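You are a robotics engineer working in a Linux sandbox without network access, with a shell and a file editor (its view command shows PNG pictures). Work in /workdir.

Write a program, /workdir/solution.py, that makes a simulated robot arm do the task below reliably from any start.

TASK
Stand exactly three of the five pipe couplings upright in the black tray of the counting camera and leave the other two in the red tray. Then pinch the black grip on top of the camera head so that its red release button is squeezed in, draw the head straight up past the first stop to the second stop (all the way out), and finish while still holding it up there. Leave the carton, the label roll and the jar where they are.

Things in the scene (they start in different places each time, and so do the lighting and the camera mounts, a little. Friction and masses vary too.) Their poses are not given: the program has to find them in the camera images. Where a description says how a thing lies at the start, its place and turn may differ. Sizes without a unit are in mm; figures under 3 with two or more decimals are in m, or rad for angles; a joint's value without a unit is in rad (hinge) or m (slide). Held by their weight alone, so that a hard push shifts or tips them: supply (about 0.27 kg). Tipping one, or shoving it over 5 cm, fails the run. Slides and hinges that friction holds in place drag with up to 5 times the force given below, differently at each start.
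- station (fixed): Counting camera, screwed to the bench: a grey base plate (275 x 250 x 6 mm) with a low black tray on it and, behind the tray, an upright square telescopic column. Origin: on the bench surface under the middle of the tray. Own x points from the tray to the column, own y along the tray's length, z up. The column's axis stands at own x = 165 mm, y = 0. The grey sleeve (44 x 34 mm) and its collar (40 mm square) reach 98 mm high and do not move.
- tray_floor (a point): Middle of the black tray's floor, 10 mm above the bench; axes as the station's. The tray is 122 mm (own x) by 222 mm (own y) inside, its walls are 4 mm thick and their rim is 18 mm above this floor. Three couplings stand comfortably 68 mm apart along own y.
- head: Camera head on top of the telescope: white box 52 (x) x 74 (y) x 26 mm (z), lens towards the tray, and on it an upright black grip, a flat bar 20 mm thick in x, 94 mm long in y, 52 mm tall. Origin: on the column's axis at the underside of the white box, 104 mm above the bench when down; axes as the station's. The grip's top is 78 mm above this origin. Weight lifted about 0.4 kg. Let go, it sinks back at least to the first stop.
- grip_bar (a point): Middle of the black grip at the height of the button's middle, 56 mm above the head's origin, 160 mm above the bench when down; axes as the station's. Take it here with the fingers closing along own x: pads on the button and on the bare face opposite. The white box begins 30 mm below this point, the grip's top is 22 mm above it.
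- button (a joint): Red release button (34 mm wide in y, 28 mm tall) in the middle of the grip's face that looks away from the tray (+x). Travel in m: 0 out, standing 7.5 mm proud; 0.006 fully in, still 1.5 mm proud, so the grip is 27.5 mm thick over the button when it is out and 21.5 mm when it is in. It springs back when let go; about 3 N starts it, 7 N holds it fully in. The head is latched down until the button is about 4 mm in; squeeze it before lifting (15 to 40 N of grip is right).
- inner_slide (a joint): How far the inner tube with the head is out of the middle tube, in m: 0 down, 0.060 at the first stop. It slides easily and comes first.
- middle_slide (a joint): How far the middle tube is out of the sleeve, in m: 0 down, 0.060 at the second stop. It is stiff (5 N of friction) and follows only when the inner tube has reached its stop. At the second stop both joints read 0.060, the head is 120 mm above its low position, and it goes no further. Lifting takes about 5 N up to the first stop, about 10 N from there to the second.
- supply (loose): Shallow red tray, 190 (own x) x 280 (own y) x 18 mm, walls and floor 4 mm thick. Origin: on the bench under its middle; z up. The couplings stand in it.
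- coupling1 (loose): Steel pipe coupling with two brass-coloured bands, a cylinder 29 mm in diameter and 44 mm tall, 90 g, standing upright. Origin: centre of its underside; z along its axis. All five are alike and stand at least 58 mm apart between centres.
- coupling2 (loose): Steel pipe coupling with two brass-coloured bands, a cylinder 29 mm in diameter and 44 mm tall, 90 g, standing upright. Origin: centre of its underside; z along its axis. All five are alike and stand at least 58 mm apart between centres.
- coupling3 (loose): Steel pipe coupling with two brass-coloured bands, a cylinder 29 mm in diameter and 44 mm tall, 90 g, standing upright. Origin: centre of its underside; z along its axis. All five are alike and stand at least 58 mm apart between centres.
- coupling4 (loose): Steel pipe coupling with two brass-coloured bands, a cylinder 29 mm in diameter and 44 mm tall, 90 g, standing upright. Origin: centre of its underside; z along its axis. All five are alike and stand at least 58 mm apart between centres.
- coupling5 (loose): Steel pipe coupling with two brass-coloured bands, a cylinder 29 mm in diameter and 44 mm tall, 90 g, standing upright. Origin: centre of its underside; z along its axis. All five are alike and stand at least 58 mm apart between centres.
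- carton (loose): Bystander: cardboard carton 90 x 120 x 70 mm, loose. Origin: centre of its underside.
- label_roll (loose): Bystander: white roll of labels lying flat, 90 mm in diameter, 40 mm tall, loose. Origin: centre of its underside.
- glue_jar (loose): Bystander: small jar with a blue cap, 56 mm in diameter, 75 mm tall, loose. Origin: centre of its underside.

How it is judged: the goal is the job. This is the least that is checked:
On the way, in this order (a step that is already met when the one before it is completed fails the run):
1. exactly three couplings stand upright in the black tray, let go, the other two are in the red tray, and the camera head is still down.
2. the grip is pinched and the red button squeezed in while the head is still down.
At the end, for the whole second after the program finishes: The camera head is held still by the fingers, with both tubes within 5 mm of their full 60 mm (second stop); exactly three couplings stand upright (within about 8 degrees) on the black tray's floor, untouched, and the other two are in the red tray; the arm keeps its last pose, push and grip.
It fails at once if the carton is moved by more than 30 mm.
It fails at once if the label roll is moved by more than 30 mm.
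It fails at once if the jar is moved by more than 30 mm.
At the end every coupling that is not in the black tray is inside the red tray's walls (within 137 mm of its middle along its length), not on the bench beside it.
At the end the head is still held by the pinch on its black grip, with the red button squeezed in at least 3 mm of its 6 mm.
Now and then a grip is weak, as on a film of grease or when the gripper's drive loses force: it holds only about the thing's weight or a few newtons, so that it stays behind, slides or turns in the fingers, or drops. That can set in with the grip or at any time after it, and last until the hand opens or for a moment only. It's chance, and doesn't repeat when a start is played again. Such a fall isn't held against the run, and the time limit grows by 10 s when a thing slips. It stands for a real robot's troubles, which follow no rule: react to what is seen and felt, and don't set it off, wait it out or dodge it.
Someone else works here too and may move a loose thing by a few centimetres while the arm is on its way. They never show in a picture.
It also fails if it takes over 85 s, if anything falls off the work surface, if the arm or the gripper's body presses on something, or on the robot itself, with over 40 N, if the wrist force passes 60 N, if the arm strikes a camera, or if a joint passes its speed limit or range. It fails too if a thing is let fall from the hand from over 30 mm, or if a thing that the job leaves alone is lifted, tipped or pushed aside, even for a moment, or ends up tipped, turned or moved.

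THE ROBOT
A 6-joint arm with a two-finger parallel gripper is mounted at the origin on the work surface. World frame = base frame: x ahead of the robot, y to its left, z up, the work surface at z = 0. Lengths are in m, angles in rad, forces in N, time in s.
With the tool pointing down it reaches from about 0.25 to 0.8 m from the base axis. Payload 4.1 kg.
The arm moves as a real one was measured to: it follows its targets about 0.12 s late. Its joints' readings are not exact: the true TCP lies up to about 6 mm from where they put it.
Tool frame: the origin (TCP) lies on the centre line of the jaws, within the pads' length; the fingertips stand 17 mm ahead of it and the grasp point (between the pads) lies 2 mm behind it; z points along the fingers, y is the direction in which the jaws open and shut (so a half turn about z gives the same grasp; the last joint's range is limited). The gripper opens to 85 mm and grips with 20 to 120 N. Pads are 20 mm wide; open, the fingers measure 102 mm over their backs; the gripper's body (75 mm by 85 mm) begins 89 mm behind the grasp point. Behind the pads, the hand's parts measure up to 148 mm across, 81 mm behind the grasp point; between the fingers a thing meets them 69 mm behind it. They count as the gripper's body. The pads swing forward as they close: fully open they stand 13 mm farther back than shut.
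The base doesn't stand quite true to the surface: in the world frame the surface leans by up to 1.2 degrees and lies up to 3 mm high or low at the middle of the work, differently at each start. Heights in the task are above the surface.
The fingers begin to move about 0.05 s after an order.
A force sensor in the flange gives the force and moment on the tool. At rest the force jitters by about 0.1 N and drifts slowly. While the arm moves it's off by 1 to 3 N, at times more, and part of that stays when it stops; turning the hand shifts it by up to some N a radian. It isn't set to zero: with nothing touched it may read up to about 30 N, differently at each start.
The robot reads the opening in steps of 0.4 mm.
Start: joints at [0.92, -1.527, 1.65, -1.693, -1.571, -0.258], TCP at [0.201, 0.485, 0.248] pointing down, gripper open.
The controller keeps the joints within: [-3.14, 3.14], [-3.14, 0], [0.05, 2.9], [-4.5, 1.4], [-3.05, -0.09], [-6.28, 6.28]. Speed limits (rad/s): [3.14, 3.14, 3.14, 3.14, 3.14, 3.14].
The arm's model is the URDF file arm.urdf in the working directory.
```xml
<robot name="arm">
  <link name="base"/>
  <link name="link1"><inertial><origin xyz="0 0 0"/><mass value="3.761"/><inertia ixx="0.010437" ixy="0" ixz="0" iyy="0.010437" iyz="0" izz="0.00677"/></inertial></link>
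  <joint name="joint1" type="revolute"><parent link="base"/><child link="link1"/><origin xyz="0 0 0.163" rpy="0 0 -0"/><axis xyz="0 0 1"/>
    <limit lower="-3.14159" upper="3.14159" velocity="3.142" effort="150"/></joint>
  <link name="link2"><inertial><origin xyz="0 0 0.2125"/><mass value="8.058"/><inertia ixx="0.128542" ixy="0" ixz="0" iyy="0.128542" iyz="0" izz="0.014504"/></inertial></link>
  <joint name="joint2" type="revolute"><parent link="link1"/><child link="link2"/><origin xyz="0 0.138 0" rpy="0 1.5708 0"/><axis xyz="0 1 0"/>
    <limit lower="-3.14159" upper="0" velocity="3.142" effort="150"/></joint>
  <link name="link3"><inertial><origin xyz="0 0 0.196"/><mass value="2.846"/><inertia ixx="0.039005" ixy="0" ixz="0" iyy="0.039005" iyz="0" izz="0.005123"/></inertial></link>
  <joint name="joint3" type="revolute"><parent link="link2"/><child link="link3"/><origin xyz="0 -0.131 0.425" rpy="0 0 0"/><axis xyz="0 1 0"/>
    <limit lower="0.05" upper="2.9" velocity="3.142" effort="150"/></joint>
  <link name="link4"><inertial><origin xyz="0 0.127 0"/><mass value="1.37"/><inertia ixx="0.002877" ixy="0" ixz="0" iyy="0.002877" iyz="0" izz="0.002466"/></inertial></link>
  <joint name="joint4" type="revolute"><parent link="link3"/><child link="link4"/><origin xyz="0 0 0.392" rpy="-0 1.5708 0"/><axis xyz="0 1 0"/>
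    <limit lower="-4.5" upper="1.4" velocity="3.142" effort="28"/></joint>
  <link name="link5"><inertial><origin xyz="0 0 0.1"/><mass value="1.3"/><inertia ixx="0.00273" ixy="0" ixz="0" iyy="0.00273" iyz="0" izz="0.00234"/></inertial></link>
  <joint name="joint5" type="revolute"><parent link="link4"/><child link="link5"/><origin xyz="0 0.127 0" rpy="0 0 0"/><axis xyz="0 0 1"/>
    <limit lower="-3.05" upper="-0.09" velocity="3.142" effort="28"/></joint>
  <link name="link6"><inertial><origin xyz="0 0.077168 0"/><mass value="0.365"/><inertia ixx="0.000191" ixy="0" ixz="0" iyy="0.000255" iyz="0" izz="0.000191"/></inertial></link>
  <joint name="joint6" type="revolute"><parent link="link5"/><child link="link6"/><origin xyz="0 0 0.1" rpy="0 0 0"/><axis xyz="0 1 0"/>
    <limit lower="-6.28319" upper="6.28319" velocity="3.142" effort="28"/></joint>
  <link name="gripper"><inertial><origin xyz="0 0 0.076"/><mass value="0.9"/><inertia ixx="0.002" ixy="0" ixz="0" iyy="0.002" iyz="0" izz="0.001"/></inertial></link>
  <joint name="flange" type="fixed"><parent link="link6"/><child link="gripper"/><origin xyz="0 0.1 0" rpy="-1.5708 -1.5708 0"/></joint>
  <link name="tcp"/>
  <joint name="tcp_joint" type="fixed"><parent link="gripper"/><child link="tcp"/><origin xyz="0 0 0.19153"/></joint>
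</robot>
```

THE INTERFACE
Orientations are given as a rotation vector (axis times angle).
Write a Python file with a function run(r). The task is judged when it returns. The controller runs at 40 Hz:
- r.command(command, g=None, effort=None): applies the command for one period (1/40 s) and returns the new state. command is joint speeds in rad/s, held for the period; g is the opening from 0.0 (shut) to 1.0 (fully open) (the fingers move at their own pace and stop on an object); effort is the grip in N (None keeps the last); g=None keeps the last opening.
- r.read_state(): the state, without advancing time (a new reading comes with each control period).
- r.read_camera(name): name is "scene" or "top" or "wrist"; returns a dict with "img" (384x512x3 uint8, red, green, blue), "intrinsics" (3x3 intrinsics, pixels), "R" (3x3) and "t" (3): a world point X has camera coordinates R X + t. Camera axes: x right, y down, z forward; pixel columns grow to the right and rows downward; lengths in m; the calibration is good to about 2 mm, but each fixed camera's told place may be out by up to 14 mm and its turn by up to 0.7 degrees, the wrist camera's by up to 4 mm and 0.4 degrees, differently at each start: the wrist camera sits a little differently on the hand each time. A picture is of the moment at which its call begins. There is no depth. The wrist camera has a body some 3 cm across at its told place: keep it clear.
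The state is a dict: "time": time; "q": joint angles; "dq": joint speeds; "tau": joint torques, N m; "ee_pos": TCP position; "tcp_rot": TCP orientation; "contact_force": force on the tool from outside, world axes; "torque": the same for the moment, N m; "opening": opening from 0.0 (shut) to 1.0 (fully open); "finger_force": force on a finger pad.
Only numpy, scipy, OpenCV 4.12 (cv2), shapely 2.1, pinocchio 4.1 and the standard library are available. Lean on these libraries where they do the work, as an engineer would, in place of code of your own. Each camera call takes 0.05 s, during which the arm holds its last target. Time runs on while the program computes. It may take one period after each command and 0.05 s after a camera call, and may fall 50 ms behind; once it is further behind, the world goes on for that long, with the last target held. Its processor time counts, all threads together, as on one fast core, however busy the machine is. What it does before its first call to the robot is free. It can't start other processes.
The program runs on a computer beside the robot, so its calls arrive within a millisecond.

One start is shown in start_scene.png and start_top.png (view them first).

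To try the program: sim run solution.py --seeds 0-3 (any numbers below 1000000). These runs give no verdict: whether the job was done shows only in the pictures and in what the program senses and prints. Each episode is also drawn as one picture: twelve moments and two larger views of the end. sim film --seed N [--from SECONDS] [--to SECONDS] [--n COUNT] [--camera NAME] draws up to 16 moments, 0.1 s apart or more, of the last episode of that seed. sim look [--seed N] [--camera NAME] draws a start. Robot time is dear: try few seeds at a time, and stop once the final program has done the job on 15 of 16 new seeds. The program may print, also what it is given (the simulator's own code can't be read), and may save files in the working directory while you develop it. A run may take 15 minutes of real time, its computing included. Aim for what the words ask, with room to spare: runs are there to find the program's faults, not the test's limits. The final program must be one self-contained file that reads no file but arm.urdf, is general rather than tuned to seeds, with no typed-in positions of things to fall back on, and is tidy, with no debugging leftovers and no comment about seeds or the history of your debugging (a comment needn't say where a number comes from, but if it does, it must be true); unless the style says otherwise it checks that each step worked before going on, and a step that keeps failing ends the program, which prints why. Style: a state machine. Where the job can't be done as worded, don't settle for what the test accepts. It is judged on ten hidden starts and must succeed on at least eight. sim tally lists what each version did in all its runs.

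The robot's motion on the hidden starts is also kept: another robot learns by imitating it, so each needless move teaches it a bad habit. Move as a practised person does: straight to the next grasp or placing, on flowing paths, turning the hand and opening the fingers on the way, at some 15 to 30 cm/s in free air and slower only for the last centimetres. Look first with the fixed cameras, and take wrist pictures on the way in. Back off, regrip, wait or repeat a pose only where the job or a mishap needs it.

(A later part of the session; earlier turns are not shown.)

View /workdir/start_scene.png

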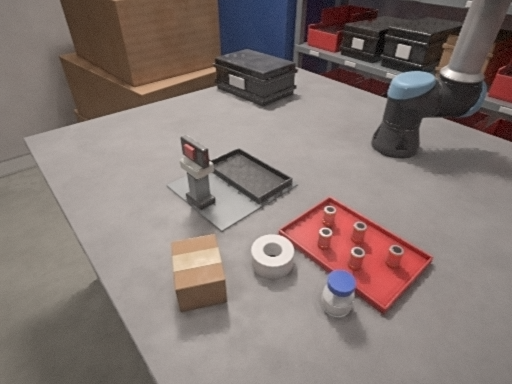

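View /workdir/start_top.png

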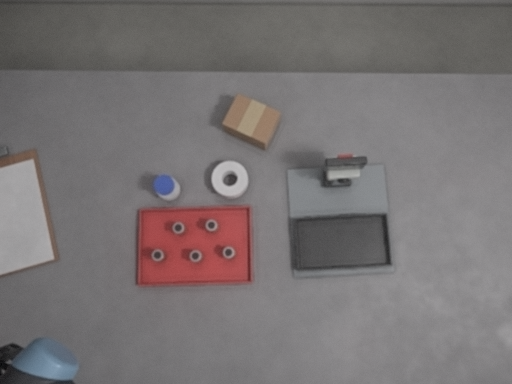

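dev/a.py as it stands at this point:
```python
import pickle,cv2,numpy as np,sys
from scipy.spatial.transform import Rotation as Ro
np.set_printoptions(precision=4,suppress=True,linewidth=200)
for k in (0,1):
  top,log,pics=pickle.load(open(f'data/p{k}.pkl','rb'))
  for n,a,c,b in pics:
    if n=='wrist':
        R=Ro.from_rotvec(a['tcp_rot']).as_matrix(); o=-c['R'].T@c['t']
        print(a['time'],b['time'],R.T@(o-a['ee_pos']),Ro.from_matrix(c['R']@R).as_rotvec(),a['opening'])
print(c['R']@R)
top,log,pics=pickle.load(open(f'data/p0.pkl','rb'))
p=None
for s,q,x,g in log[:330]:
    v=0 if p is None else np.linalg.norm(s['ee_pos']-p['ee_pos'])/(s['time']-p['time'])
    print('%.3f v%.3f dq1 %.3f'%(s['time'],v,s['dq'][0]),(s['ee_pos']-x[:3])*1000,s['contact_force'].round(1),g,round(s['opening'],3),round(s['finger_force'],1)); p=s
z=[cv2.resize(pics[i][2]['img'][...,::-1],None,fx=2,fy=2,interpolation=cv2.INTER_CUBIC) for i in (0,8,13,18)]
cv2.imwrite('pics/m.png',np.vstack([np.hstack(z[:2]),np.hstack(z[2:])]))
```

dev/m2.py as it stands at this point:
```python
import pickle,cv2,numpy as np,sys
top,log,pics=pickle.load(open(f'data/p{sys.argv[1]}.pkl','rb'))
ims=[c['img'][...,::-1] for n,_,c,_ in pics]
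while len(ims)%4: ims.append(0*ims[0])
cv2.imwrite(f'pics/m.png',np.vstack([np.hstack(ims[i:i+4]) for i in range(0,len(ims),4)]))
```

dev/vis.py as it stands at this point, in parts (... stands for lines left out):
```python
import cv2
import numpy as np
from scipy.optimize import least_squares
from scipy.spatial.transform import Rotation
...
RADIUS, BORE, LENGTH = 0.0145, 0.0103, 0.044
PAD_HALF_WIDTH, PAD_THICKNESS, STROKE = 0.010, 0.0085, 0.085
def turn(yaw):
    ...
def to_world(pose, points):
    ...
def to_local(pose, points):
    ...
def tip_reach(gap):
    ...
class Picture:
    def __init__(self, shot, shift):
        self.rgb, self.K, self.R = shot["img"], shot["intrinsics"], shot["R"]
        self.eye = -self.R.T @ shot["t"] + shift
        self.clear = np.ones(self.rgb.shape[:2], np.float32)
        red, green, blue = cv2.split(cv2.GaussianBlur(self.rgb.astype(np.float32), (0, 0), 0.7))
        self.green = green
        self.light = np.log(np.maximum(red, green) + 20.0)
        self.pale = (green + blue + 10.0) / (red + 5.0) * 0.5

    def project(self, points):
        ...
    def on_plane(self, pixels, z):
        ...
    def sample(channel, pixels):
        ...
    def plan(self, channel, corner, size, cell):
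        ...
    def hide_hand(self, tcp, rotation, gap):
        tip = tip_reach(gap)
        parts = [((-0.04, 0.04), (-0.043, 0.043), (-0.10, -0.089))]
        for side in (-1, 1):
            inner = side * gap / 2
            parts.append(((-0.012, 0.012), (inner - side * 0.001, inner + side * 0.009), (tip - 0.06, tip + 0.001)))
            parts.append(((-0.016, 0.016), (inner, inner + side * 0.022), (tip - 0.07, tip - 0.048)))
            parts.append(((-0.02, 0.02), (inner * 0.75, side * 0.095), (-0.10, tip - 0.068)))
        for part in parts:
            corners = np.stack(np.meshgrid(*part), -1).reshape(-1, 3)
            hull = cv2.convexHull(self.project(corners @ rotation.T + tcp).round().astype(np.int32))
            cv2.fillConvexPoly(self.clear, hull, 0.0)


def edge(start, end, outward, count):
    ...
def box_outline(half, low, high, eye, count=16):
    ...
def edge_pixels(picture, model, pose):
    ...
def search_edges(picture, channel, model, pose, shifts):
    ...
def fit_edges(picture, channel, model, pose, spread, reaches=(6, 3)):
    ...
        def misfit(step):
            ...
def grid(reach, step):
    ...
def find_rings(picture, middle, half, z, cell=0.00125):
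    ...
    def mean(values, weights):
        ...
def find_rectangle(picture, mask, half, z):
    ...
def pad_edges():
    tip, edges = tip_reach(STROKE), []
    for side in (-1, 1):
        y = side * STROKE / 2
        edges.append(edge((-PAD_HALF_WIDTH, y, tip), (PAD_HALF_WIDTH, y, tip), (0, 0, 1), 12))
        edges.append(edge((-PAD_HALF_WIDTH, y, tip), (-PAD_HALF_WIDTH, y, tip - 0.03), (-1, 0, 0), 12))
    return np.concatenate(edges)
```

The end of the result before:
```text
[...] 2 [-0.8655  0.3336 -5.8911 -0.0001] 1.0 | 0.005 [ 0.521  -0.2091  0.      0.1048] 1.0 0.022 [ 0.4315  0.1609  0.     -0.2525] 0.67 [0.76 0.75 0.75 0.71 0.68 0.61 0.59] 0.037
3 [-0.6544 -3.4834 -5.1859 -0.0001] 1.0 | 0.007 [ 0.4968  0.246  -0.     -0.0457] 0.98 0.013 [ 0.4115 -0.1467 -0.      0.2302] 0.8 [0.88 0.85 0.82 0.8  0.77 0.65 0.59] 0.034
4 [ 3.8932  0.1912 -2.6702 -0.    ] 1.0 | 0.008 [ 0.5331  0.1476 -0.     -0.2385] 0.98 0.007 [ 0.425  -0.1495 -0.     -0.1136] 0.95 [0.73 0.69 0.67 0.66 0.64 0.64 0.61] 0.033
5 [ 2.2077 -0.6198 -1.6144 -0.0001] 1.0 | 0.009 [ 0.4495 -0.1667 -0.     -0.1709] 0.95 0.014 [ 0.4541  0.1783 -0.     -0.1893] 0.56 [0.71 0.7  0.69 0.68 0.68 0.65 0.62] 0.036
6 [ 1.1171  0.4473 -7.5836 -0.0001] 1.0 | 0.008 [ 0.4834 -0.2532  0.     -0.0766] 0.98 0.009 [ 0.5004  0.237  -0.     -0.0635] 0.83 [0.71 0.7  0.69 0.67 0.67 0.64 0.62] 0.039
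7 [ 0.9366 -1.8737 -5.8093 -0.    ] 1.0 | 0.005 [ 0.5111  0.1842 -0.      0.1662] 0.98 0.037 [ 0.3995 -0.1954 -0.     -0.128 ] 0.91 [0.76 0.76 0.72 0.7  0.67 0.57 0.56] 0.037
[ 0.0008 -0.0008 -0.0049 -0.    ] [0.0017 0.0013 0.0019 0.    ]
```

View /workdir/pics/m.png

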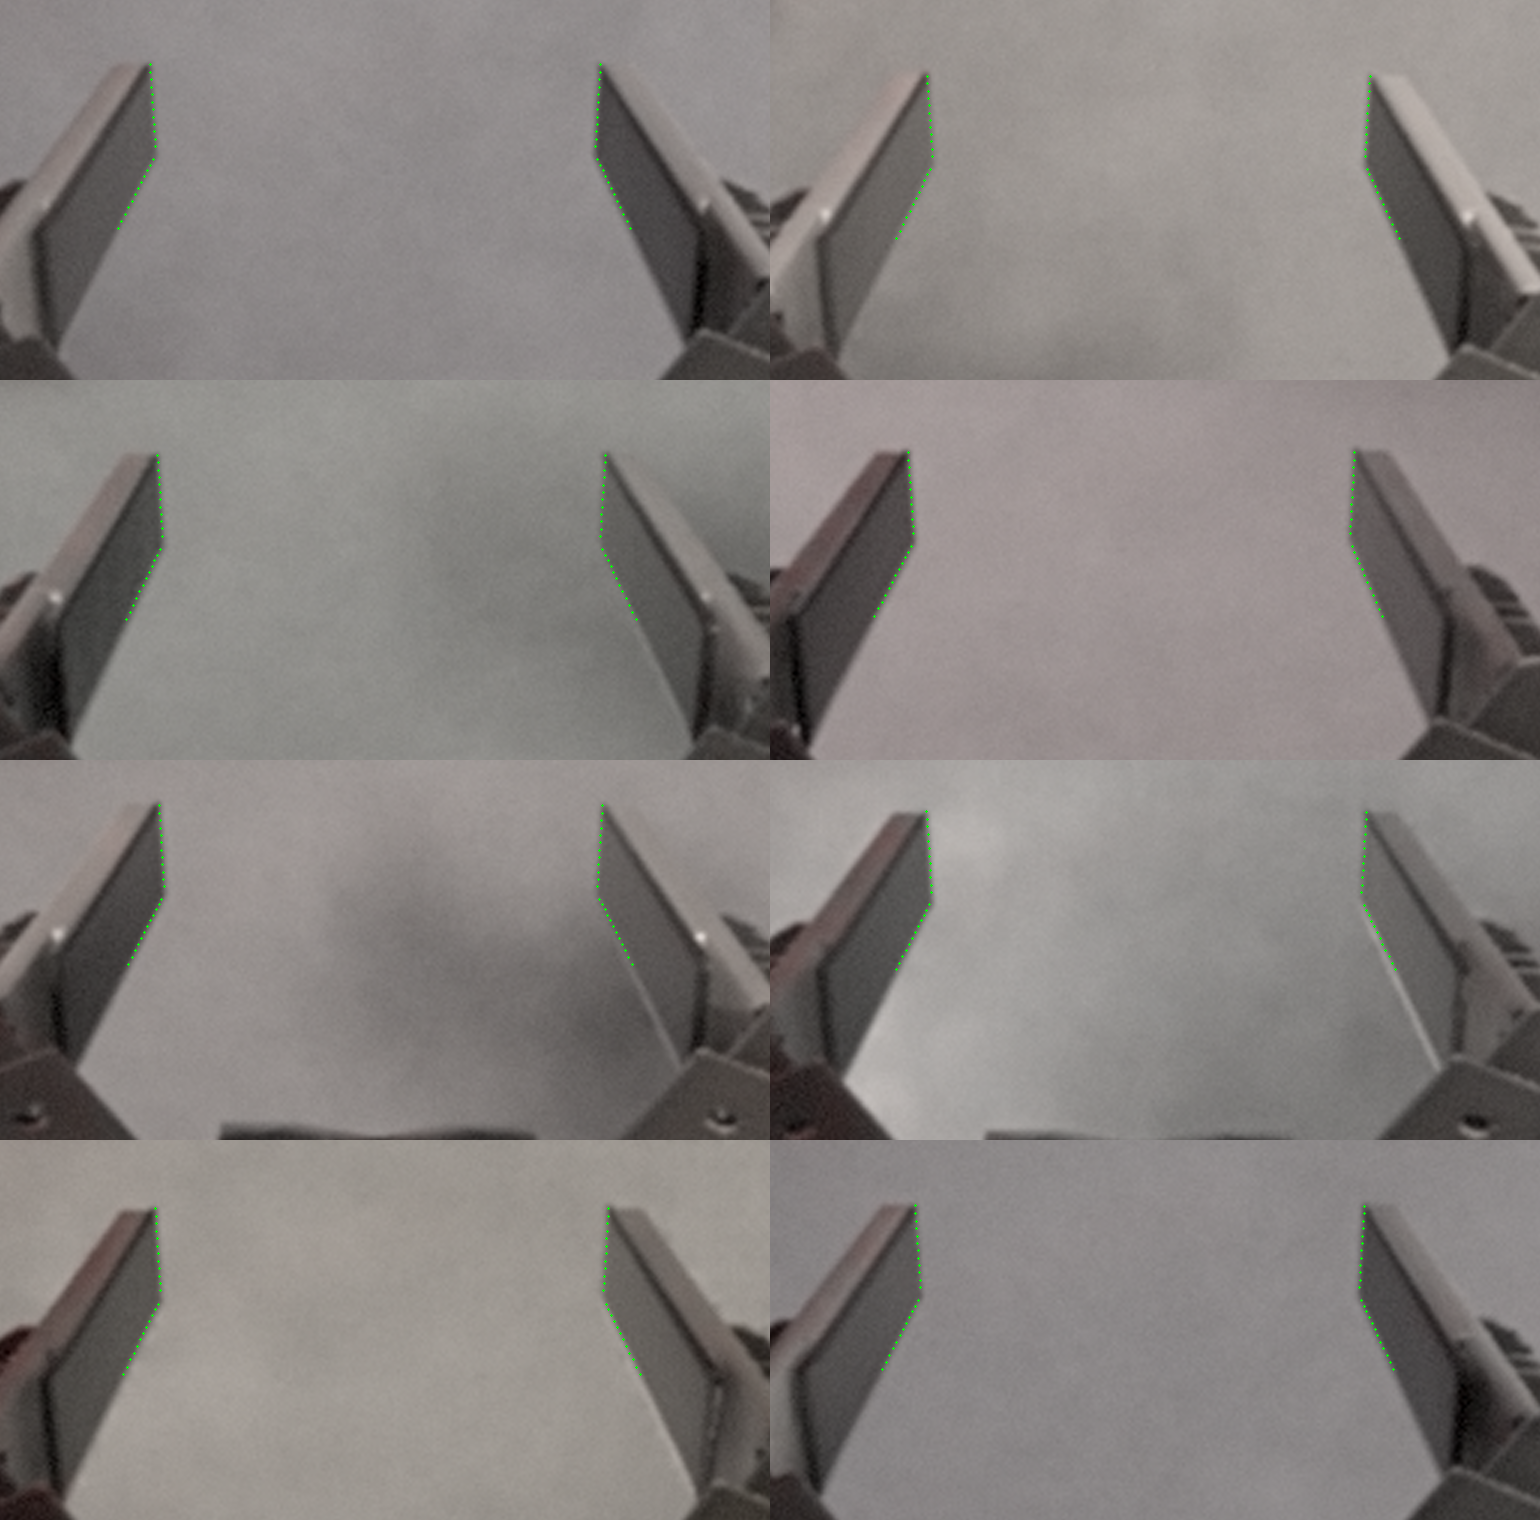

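```bash
cd /workdir; sed -i 's/y = side \* STROKE \/ 2/y = side * 0.0436/' dev/vis.py; cat > dev/t2.py <<'E'
import sys,pickle,time; sys.path.insert(0,'dev')
from vis import *
np.set_printoptions(precision=4,suppress=True,linewidth=200)
def draw(p,model,pose,im,s=1.5,col=(0,255,0)):
    for u in edge_pixels(p,model,pose)[0]: cv2.circle(im,tuple(int(v) for v in (u+.5)*s),1,col,-1)
def head_edges():
    e=[edge((s*.01,-.047,.078),(s*.01,.047,.078),(s,0,0),16) for s in (-1,1)]
    e+=[edge((-.008,s*.047,.078),(.008,s*.047,.078),(0,s,0),6) for s in (-1,1)]
    return np.concatenate(e)
ims=[]
for k in range(2):
    top,log,pics=pickle.load(open(f'data/p{k}.pkl','rb'))
    _,s,c,_=pics[0]; c=dict(c); R=Rotation.from_rotvec(s['tcp_rot']).as_matrix()
    c['t']=c['t']+c['R']@s['ee_pos']; c['R']=c['R']@R
    p=Picture(c,0); m=pad_edges()
    pose=search_edges(p,p.light,m,np.zeros(4),grid(.008,.001))
    pose,q=fit_edges(p,p.light,m,pose,[.01,.01,.01,1e-5]); shift=-pose[:3]; print('shift',shift)
    t=Picture(top,0)
    e1,red=find_rectangle(t,t.pale<.62,(.095,.14),.018)
    e2,blk=find_rectangle(t,cv2.morphologyEx((t.green<.65*np.median(t.green)).astype(np.uint8)*(t.pale>.7),cv2.MORPH_OPEN,np.ones((5,5))),(.065,.115),.028)
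    red,q1=fit_edges(t,t.pale,box_outline((.095,.14),0,.018,to_local(red,t.eye)),red,[.01,.01,1e-5,.05],(3,2))
    blk,q2=fit_edges(t,t.light,box_outline((.065,.115),.006,.028,to_local(blk,t.eye)),blk,[.01,.01,1e-5,.05],(3,2))
    print('top',red,blk)
    for i,(n,s,c,_) in enumerate(pics):
        if n!='wrist' or i<3: continue
        t0=time.process_time()
        R=Rotation.from_rotvec(s['tcp_rot']).as_matrix(); p=Picture(c,R@shift); p.hide_hand(s['ee_pos'],R,s['opening']*.085)
        im=cv2.resize((p.rgb[...,::-1]*(.6+.4*p.clear[...,None])).astype(np.uint8),None,fx=1.5,fy=1.5)
        if i<12:
            m=box_outline((.095,.14),0,.018,to_local(red,p.eye)); a=search_edges(p,p.pale,m,red,grid(.045,.004))
            a,q=fit_edges(p,p.pale,m,a,[.01,.01,.005,.03]); draw(p,m,a,im)
            f=find_rings(p,a[:2],np.array([.13,.17]),a[2]+.048)
            print(i,'red',a,round(q,2),np.array([x[0] for x in f[:7]]).round(2),min([x[2] for x in f[:5]],key=lambda x:np.linalg.norm(x-a[:3])))
            for x in f:
                if x[0]>.55: cv2.putText(im,'%.2f'%x[0],tuple(int(v*1.5) for v in p.project(x[2])),0,.5,(255,255,0))
        else:
            m=box_outline((.065,.115),.006,.028,to_local(blk,p.eye)); a=search_edges(p,p.light,m,blk,grid(.045,.004))
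            a,q=fit_edges(p,p.light,m,a,[.01,.01,.005,.03]); draw(p,m,a,im)
            print(i,'blk',a,round(q,2))
            if i==18:
                h=np.r_[to_world(a,(.165,0,.104)),a[3]]; m=head_edges(); h1=search_edges(p,p.light,m,h,grid(.01,.002)); h2,q=fit_edges(p,p.light,m,h1,[.01,.01,.005,.03]); print('head',h,h2,q); draw(p,m,h2,im)
        if i in (3,5,8,12,13,18): ims.append(im)
cv2.imwrite('pics/m.png',np.vstack([np.hstack(ims[i:i+3]) for i in range(0,12,3)]))
E
python3 dev/t2.py
```

View /workdir/pics/m.png

```text
shift [ 0.0031 -0.0003  0.0014]
top [ 0.521  -0.2091  0.      0.1048] [ 0.4315  0.1609  0.     -0.2525]
3 red [ 0.516  -0.2083  0.0054  0.143 ] 0.25 [0.64 0.64 0.5  0.47 0.46 0.46 0.45] [ 0.5598 -0.1782  0.0534]
4 red [ 0.5145 -0.2115  0.0067  0.1154] 0.56 [0.68 0.66 0.65 0.65 0.58 0.51 0.5 ] [ 0.4844 -0.2081  0.0547]
5 red [ 0.5143 -0.2069  0.0052  0.1118] 0.53 [0.66 0.65 0.61 0.45 0.44 0.44 0.42] [ 0.4849 -0.2085  0.0532]
8 red [ 0.5147 -0.2071  0.005   0.1132] 0.45 [0.65 0.63 0.61 0.46 0.43 0.42 0.41] [ 0.5058 -0.2181  0.053 ]
9 red [ 0.5146 -0.2071  0.0049  0.1126] 0.44 [0.65 0.63 0.43 0.42 0.41 0.41] [ 0.5524 -0.157   0.0529]
10 red [ 0.5146 -0.207   0.005   0.1133] 0.47 [0.78 0.65 0.63 0.43 0.42 0.41 0.41] [ 0.4839 -0.2092  0.053 ]
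11 red [ 0.5144 -0.2066  0.0057  0.1111] 0.44 [0.67 0.59 0.47 0.44 0.42 0.4 ] [ 0.5521 -0.157   0.0537]
12 blk [ 0.4284  0.1617  0.0051 -0.2435] 0.47
13 blk [ 0.4231  0.1548  0.0072 -0.2402] 0.59
16 blk [ 0.4227  0.154   0.0113 -0.2421] 0.72
17 blk [ 0.427   0.1521  0.0224 -0.2405] 0.72
18 blk [ 0.416   0.1561 -0.0045 -0.2407] 0.62
head [ 0.5763  0.1168  0.0995 -0.2407] [ 0.5792  0.112   0.0878 -0.2331] 0.4772727272727273
shift [0.0029 0.0036 0.0008]
top [ 0.4968  0.246  -0.     -0.0457] [ 0.4115 -0.1467 -0.      0.2302]
3 red [ 0.5045  0.23    0.0112 -0.0457] 0.59 [0.62 0.59 0.59 0.57 0.49 0.46 0.45] [0.4843 0.2292 0.0592]
4 red [ 0.5051  0.2295  0.0114 -0.0439] 0.59 [0.6  0.57 0.56 0.55 0.53 0.51 0.47] [0.4845 0.2291 0.0594]
5 red [ 0.5053  0.2294  0.0083 -0.0472] 0.53 [0.83 0.62 0.56 0.48 0.46 0.43 0.42] [0.4856 0.2273 0.0563]
8 red [ 0.5052  0.2295  0.007  -0.047 ] 0.5 [0.62 0.57 0.54 0.48 0.46 0.46] [0.5302 0.2389 0.055 ]
9 red [ 0.5053  0.2295  0.0068 -0.0477] 0.47 [0.63 0.57 0.48 0.46 0.41] [0.484  0.2496 0.0548]
10 red [ 0.5053  0.2295  0.0069 -0.0475] 0.48 [0.63 0.57 0.48 0.46 0.44 0.43 0.41] [0.4749 0.2473 0.0549]
11 red [ 0.5048  0.2251  0.0079 -0.0438] 0.38 [0.73 0.64 0.58 0.58 0.57 0.48 0.45] [0.4848 0.2282 0.0559]
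12 blk [ 0.4425 -0.1597 -0.      0.2302] 0.0
13 blk [ 0.4191 -0.1669 -0.0107  0.2241] 0.53
16 blk [ 0.4253 -0.1669  0.0125  0.2202] 0.64
17 blk [ 0.4292 -0.167   0.0187  0.2194] 0.61
18 blk [ 0.4191 -0.1674 -0.001   0.2173] 0.59
head [ 0.5802 -0.1318  0.103   0.2173] [ 0.5819 -0.1282  0.0884  0.2253] 0.7954545454545454
```

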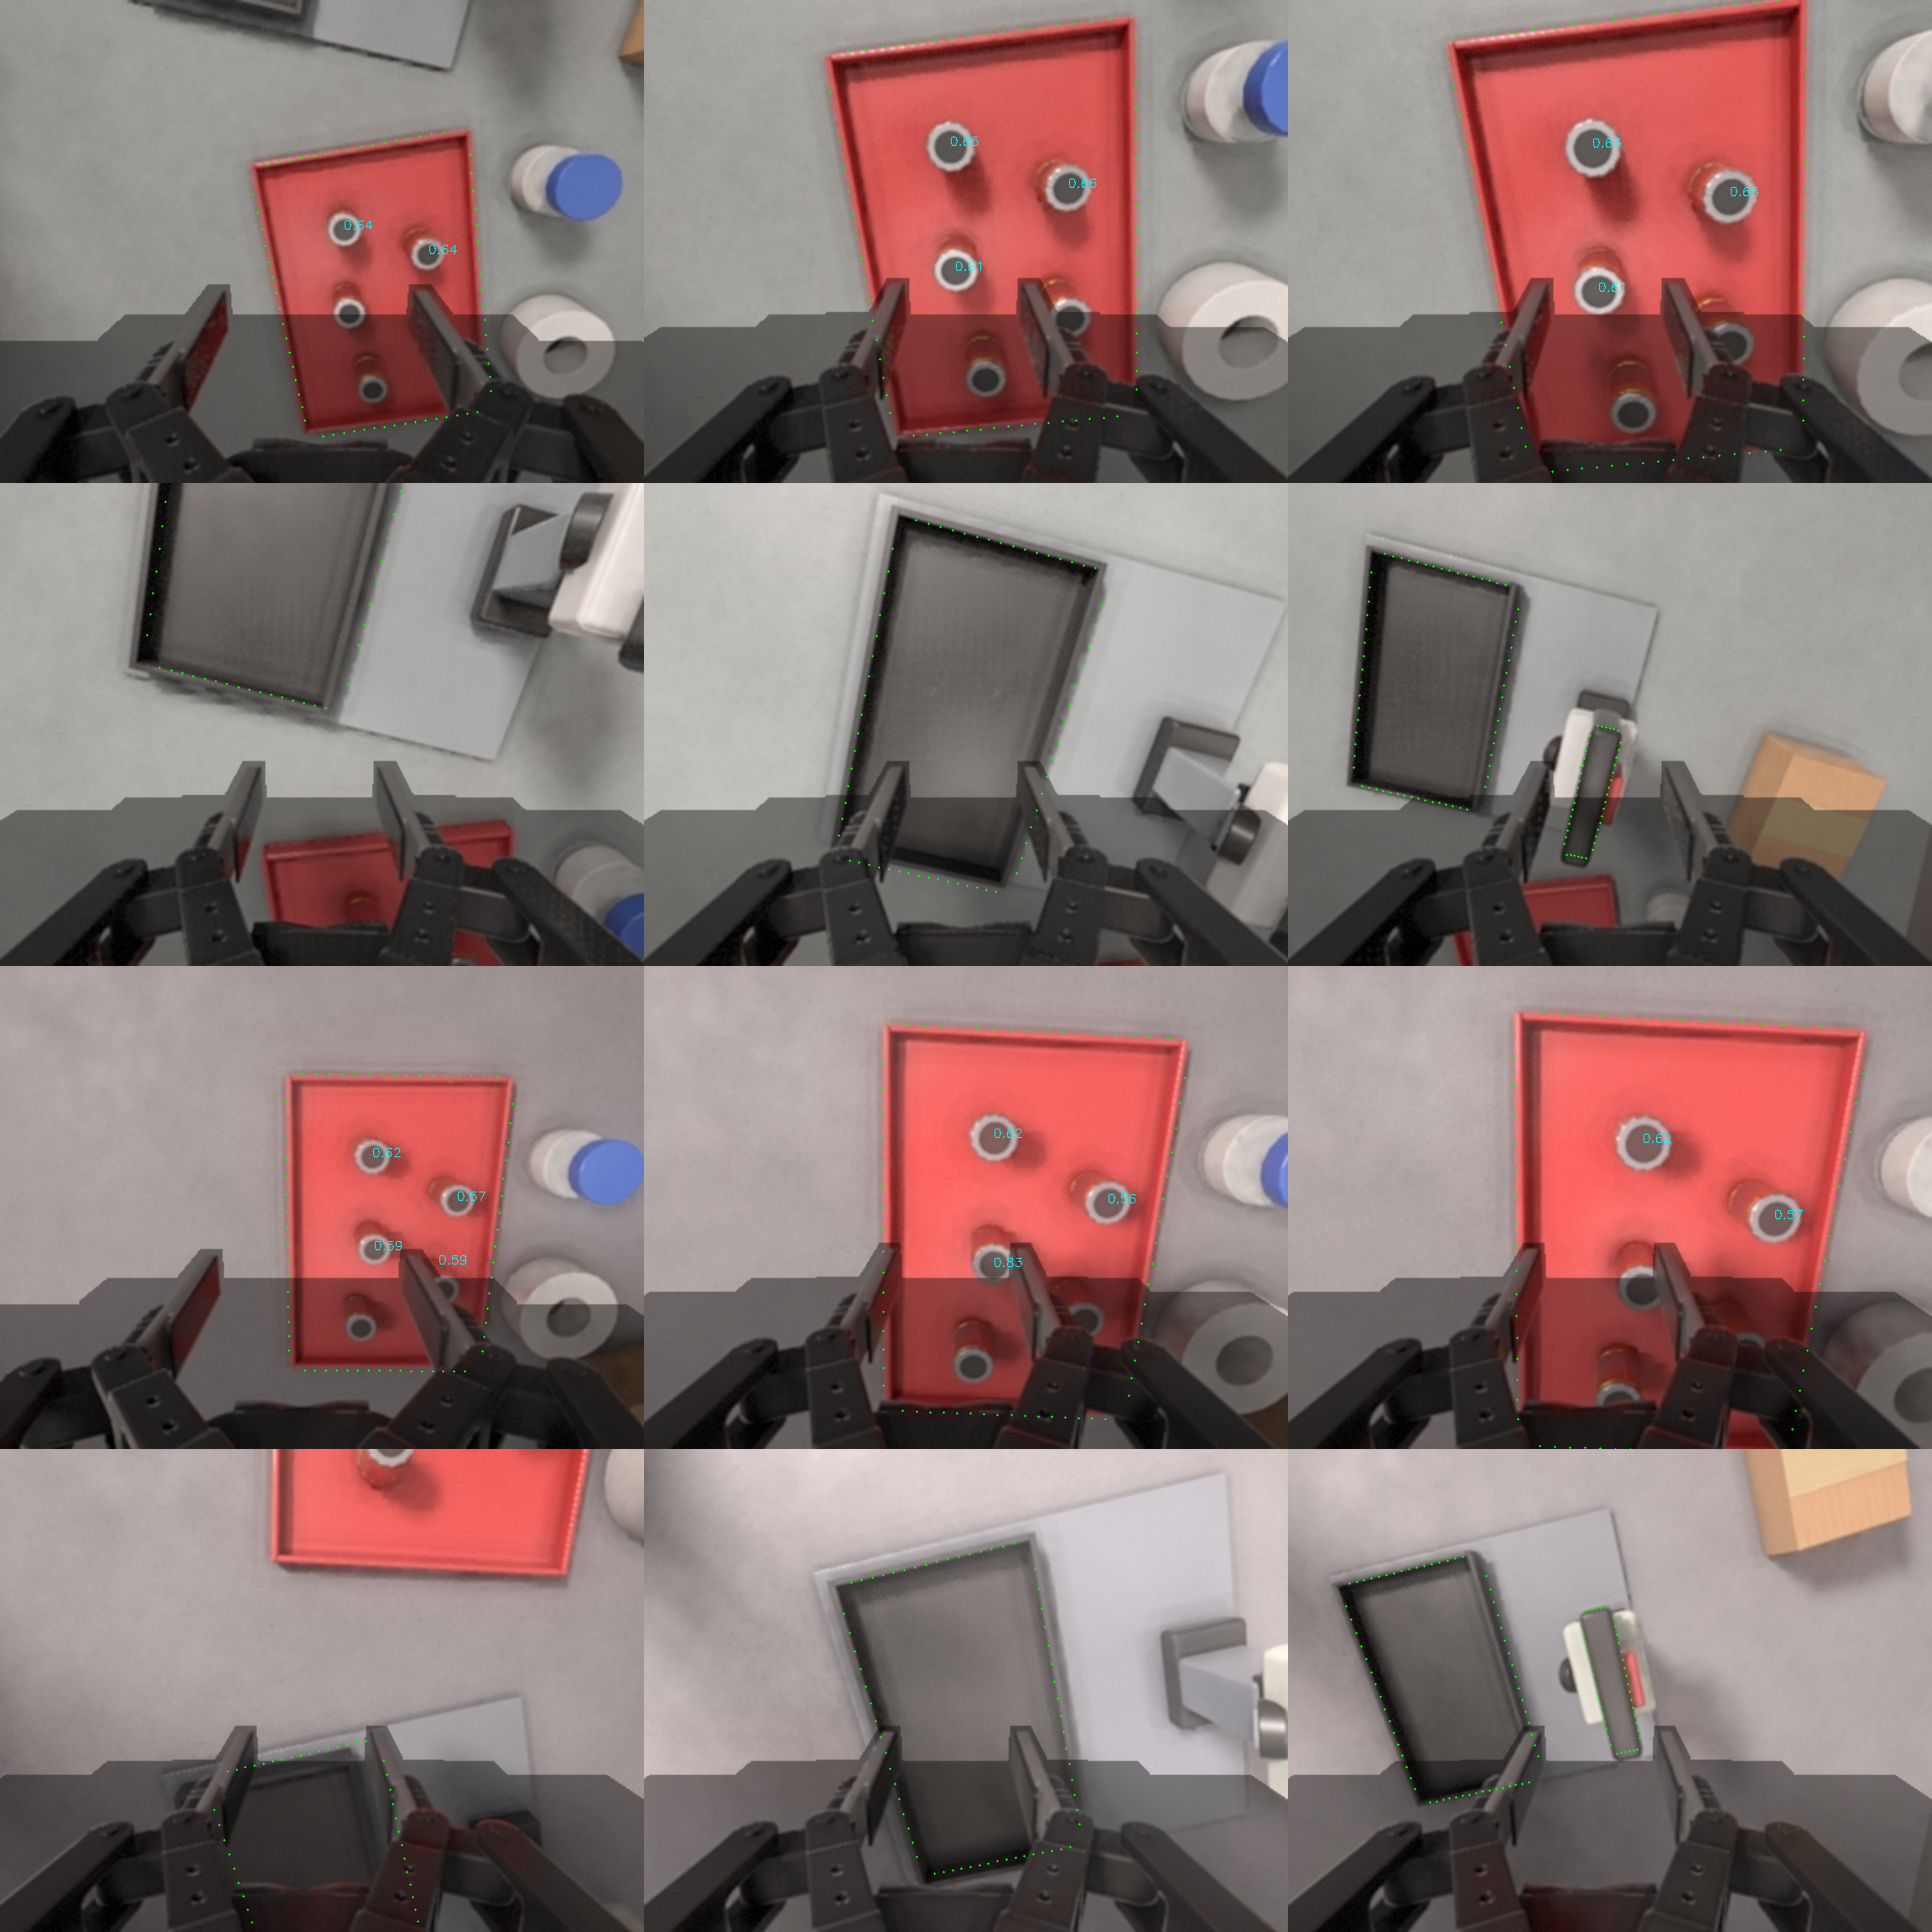

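```bash
cd /workdir; python3 - <<'E'
import re
s=open('dev/vis.py').read()
s=s.replace("self.light = np.log(np.maximum(red, green) + 20.0)","self.light = green / np.median(green[::8, ::8])")
s=s.replace("parts = [((-0.04, 0.04), (-0.043, 0.043), (-0.10, -0.089))]","parts = [((-0.04, 0.008), (-0.06, 0.06), (-0.10, -0.089))]")
s=s.replace("(inner - side * 0.001, inner + side * 0.009), (tip - 0.06, tip + 0.001)","(inner, inner + side * 0.009), (tip - 0.075, tip + 0.001)")
s=s.replace("((-0.016, 0.016), (inner, inner + side * 0.022), (tip - 0.07, tip - 0.048))","((-0.012, 0.008), (inner, inner + side * 0.017), (tip - 0.08, tip - 0.055))")
s=s.replace("((-0.02, 0.02), (inner * 0.75, side * 0.095), (-0.10, tip - 0.068))","((-0.02, 0.013), (inner * 0.7, side * 0.095), (-0.10, tip - 0.08))")
open('dev/vis.py','w').write(s)
E
cat >> dev/t2.py <<'E'
for k,shift in enumerate(([ 0.0031,-0.0003,0.0014],[0.0029,0.0036,0.0008])):
    top,log,pics=pickle.load(open(f'data/p{k}.pkl','rb'))
    P=[]
    for i in (3,4,5,8,11):
        n,s,c,_=pics[i]; R=Rotation.from_rotvec(s['tcp_rot']).as_matrix(); p=Picture(c,R@shift); p.hide_hand(s['ee_pos'],R,s['opening']*.085); P.append(p)
    mid=np.array([[.514,-.207],[.505,.23]][k])
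    F=[[x[2] for x in find_rings(p,mid,np.array([.13,.17]),.05) if x[0]>.52] for p in P]
    for x in F[1]:
        A=[];b=[]
        for p,f in zip(P,F):
            y=min(f,key=lambda y:np.linalg.norm(y-x))
            if np.linalg.norm(y-x)<.01:
                d=(y-p.eye)/np.linalg.norm(y-p.eye); M=np.eye(3)-np.outer(d,d); A.append(M); b.append(M@p.eye)
        if len(A)<3: continue
        X,res=np.linalg.lstsq(np.vstack(A),np.hstack(b))[:2]; print(k,X,len(A),np.sqrt(res/len(A)))
        a=np.linspace(0,6.28,60); rr=np.arange(7,18)*.001
        pts=X+rr[:,None,None]*np.stack([np.cos(a),np.sin(a),0*a],1)
        print('   ',np.median(P[2].sample(P[2].green,P[2].project(pts)),1).round())
E
python3 dev/t2.py
```

View /workdir/pics/m.png

```text
shift [ 0.0033 -0.0004  0.001 ]
top [ 0.521  -0.2091  0.      0.1048] [ 0.4315  0.1623  0.     -0.2601]
3 red [ 0.5141 -0.206   0.0068  0.1158] 0.73 [0.65 0.64 0.62 0.6  0.49 0.48 0.46] [ 0.4845 -0.2074  0.0548]
4 red [ 0.5141 -0.2076  0.0068  0.1189] 0.78 [0.67 0.67 0.67 0.65 0.6  0.53 0.52] [ 0.4844 -0.208   0.0548]
5 red [ 0.5143 -0.2069  0.0059  0.1131] 0.61 [0.78 0.66 0.64 0.61 0.6  0.47 0.45] [ 0.4849 -0.2082  0.0539]
8 red [ 0.5146 -0.2068  0.0052  0.1131] 0.5 [0.66 0.64 0.6  0.58 0.43 0.42 0.42] [ 0.4851 -0.2085  0.0532]
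9 red [ 0.5147 -0.2068  0.0052  0.1133] 0.53 [0.73 0.66 0.64 0.43 0.42 0.41 0.41] [ 0.5587 -0.2417  0.0532]
10 red [ 0.5146 -0.2068  0.0053  0.1133] 0.53 [0.73 0.7  0.67 0.66 0.63 0.43 0.42] [ 0.4839 -0.2087  0.0533]
11 red [ 0.5142 -0.2064  0.0062  0.1102] 0.47 [0.64 0.63 0.59 0.52 0.47 0.44 0.42] [ 0.4848 -0.2076  0.0542]
12 blk [ 0.4121  0.1469 -0.0117 -0.2419] 0.45
13 blk [ 0.4223  0.1565  0.0035 -0.2411] 0.64
16 blk [ 0.4217  0.1574 -0.0053 -0.2319] 0.64
17 blk [ 0.4161  0.1577 -0.0084 -0.2453] 0.61
18 blk [ 0.4114  0.158  -0.0062 -0.2553] 0.59
head [ 0.5711  0.1163  0.0978 -0.2553] [ 0.579   0.1166  0.1051 -0.2416] 0.8636363636363636
shift [0.0032 0.0036 0.0002]
top [ 0.4968  0.246  -0.     -0.0457] [ 0.4115 -0.1461  0.      0.2251]
3 red [ 0.505   0.2308  0.0082 -0.0499] 0.67 [0.66 0.66 0.65 0.62 0.51 0.49 0.47] [0.4848 0.2282 0.0562]
4 red [ 0.5051  0.2302  0.0102 -0.0465] 0.83 [0.63 0.63 0.61 0.59 0.54 0.47 0.47] [0.4846 0.2288 0.0582]
5 red [ 0.5052  0.2297  0.0089 -0.0466] 0.56 [0.7  0.63 0.62 0.56 0.48 0.45 0.44] [0.4852 0.228  0.0569]
8 red [ 0.504   0.2309  0.0015 -0.0458] 0.52 [0.76 0.74 0.69 0.55 0.51 0.47 0.46] [0.4867 0.2253 0.0495]
9 red [ 0.504   0.231   0.0016 -0.0456] 0.58 [0.85 0.73 0.69 0.55 0.51 0.5  0.45] [0.4853 0.2249 0.0496]
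10 red [ 0.504   0.231   0.0016 -0.0459] 0.56 [0.73 0.69 0.55 0.52 0.5  0.45 0.42] [0.4762 0.2436 0.0496]
11 red [ 0.505   0.2303  0.0083 -0.0442] 0.53 [0.66 0.63 0.59 0.58 0.57 0.5  0.48] [0.4847 0.2285 0.0563]
12 blk [ 0.4346 -0.1634  0.      0.2276] 0.16
13 blk [ 0.4191 -0.1665 -0.0091  0.2248] 0.61
16 blk [ 0.4223 -0.1658 -0.0048  0.2136] 0.58
17 blk [ 0.4215 -0.1655 -0.0039  0.2498] 0.44
18 blk [ 0.4197 -0.1667  0.0025  0.2045] 0.52
head [ 0.5813 -0.1331  0.1065  0.2045] [ 0.5826 -0.127   0.1028  0.2255] 0.7272727272727273
0 [ 0.4825 -0.1332  0.0526] 5 [0.0003]
    [ 83.  88. 120. 163. 179. 174. 146. 107.  87.  83.  84.]
0 [ 0.5523 -0.1571  0.0524] 5 [0.0003]
    [ 80.  85. 117. 156. 166. 162. 138. 102.  87.  82.  77.]
0 [ 0.4849 -0.2087  0.0522] 5 [0.0002]
    [ 92. 100. 137. 182. 204. 193. 156. 115.  98.  87.  80.]
0 [ 0.5047 -0.2857  0.0519] 4 [0.0003]
    [ 75.  83. 111. 141. 155. 150. 128.  96.  81.  76.  73.]
1 [0.4726 0.1527 0.0529] 4 [0.0002]
    [ 89.  97. 120. 147. 160. 158. 141. 117.  99.  95.  90.]
1 [0.4852 0.2282 0.0559] 5 [0.0005]
    [ 85.  93. 116. 143. 151. 147. 132. 115. 105. 100. 106.]
1 [0.4841 0.3072 0.0542] 5 [0.0001]
    [ 94.  96. 120. 157. 173. 167. 144. 110.  99.  96.  95.]
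1 [0.5542 0.2679 0.0537] 5 [0.0001]
    [ 92.  96. 123. 155. 167. 160. 134. 104.  94.  89.  85.]
```

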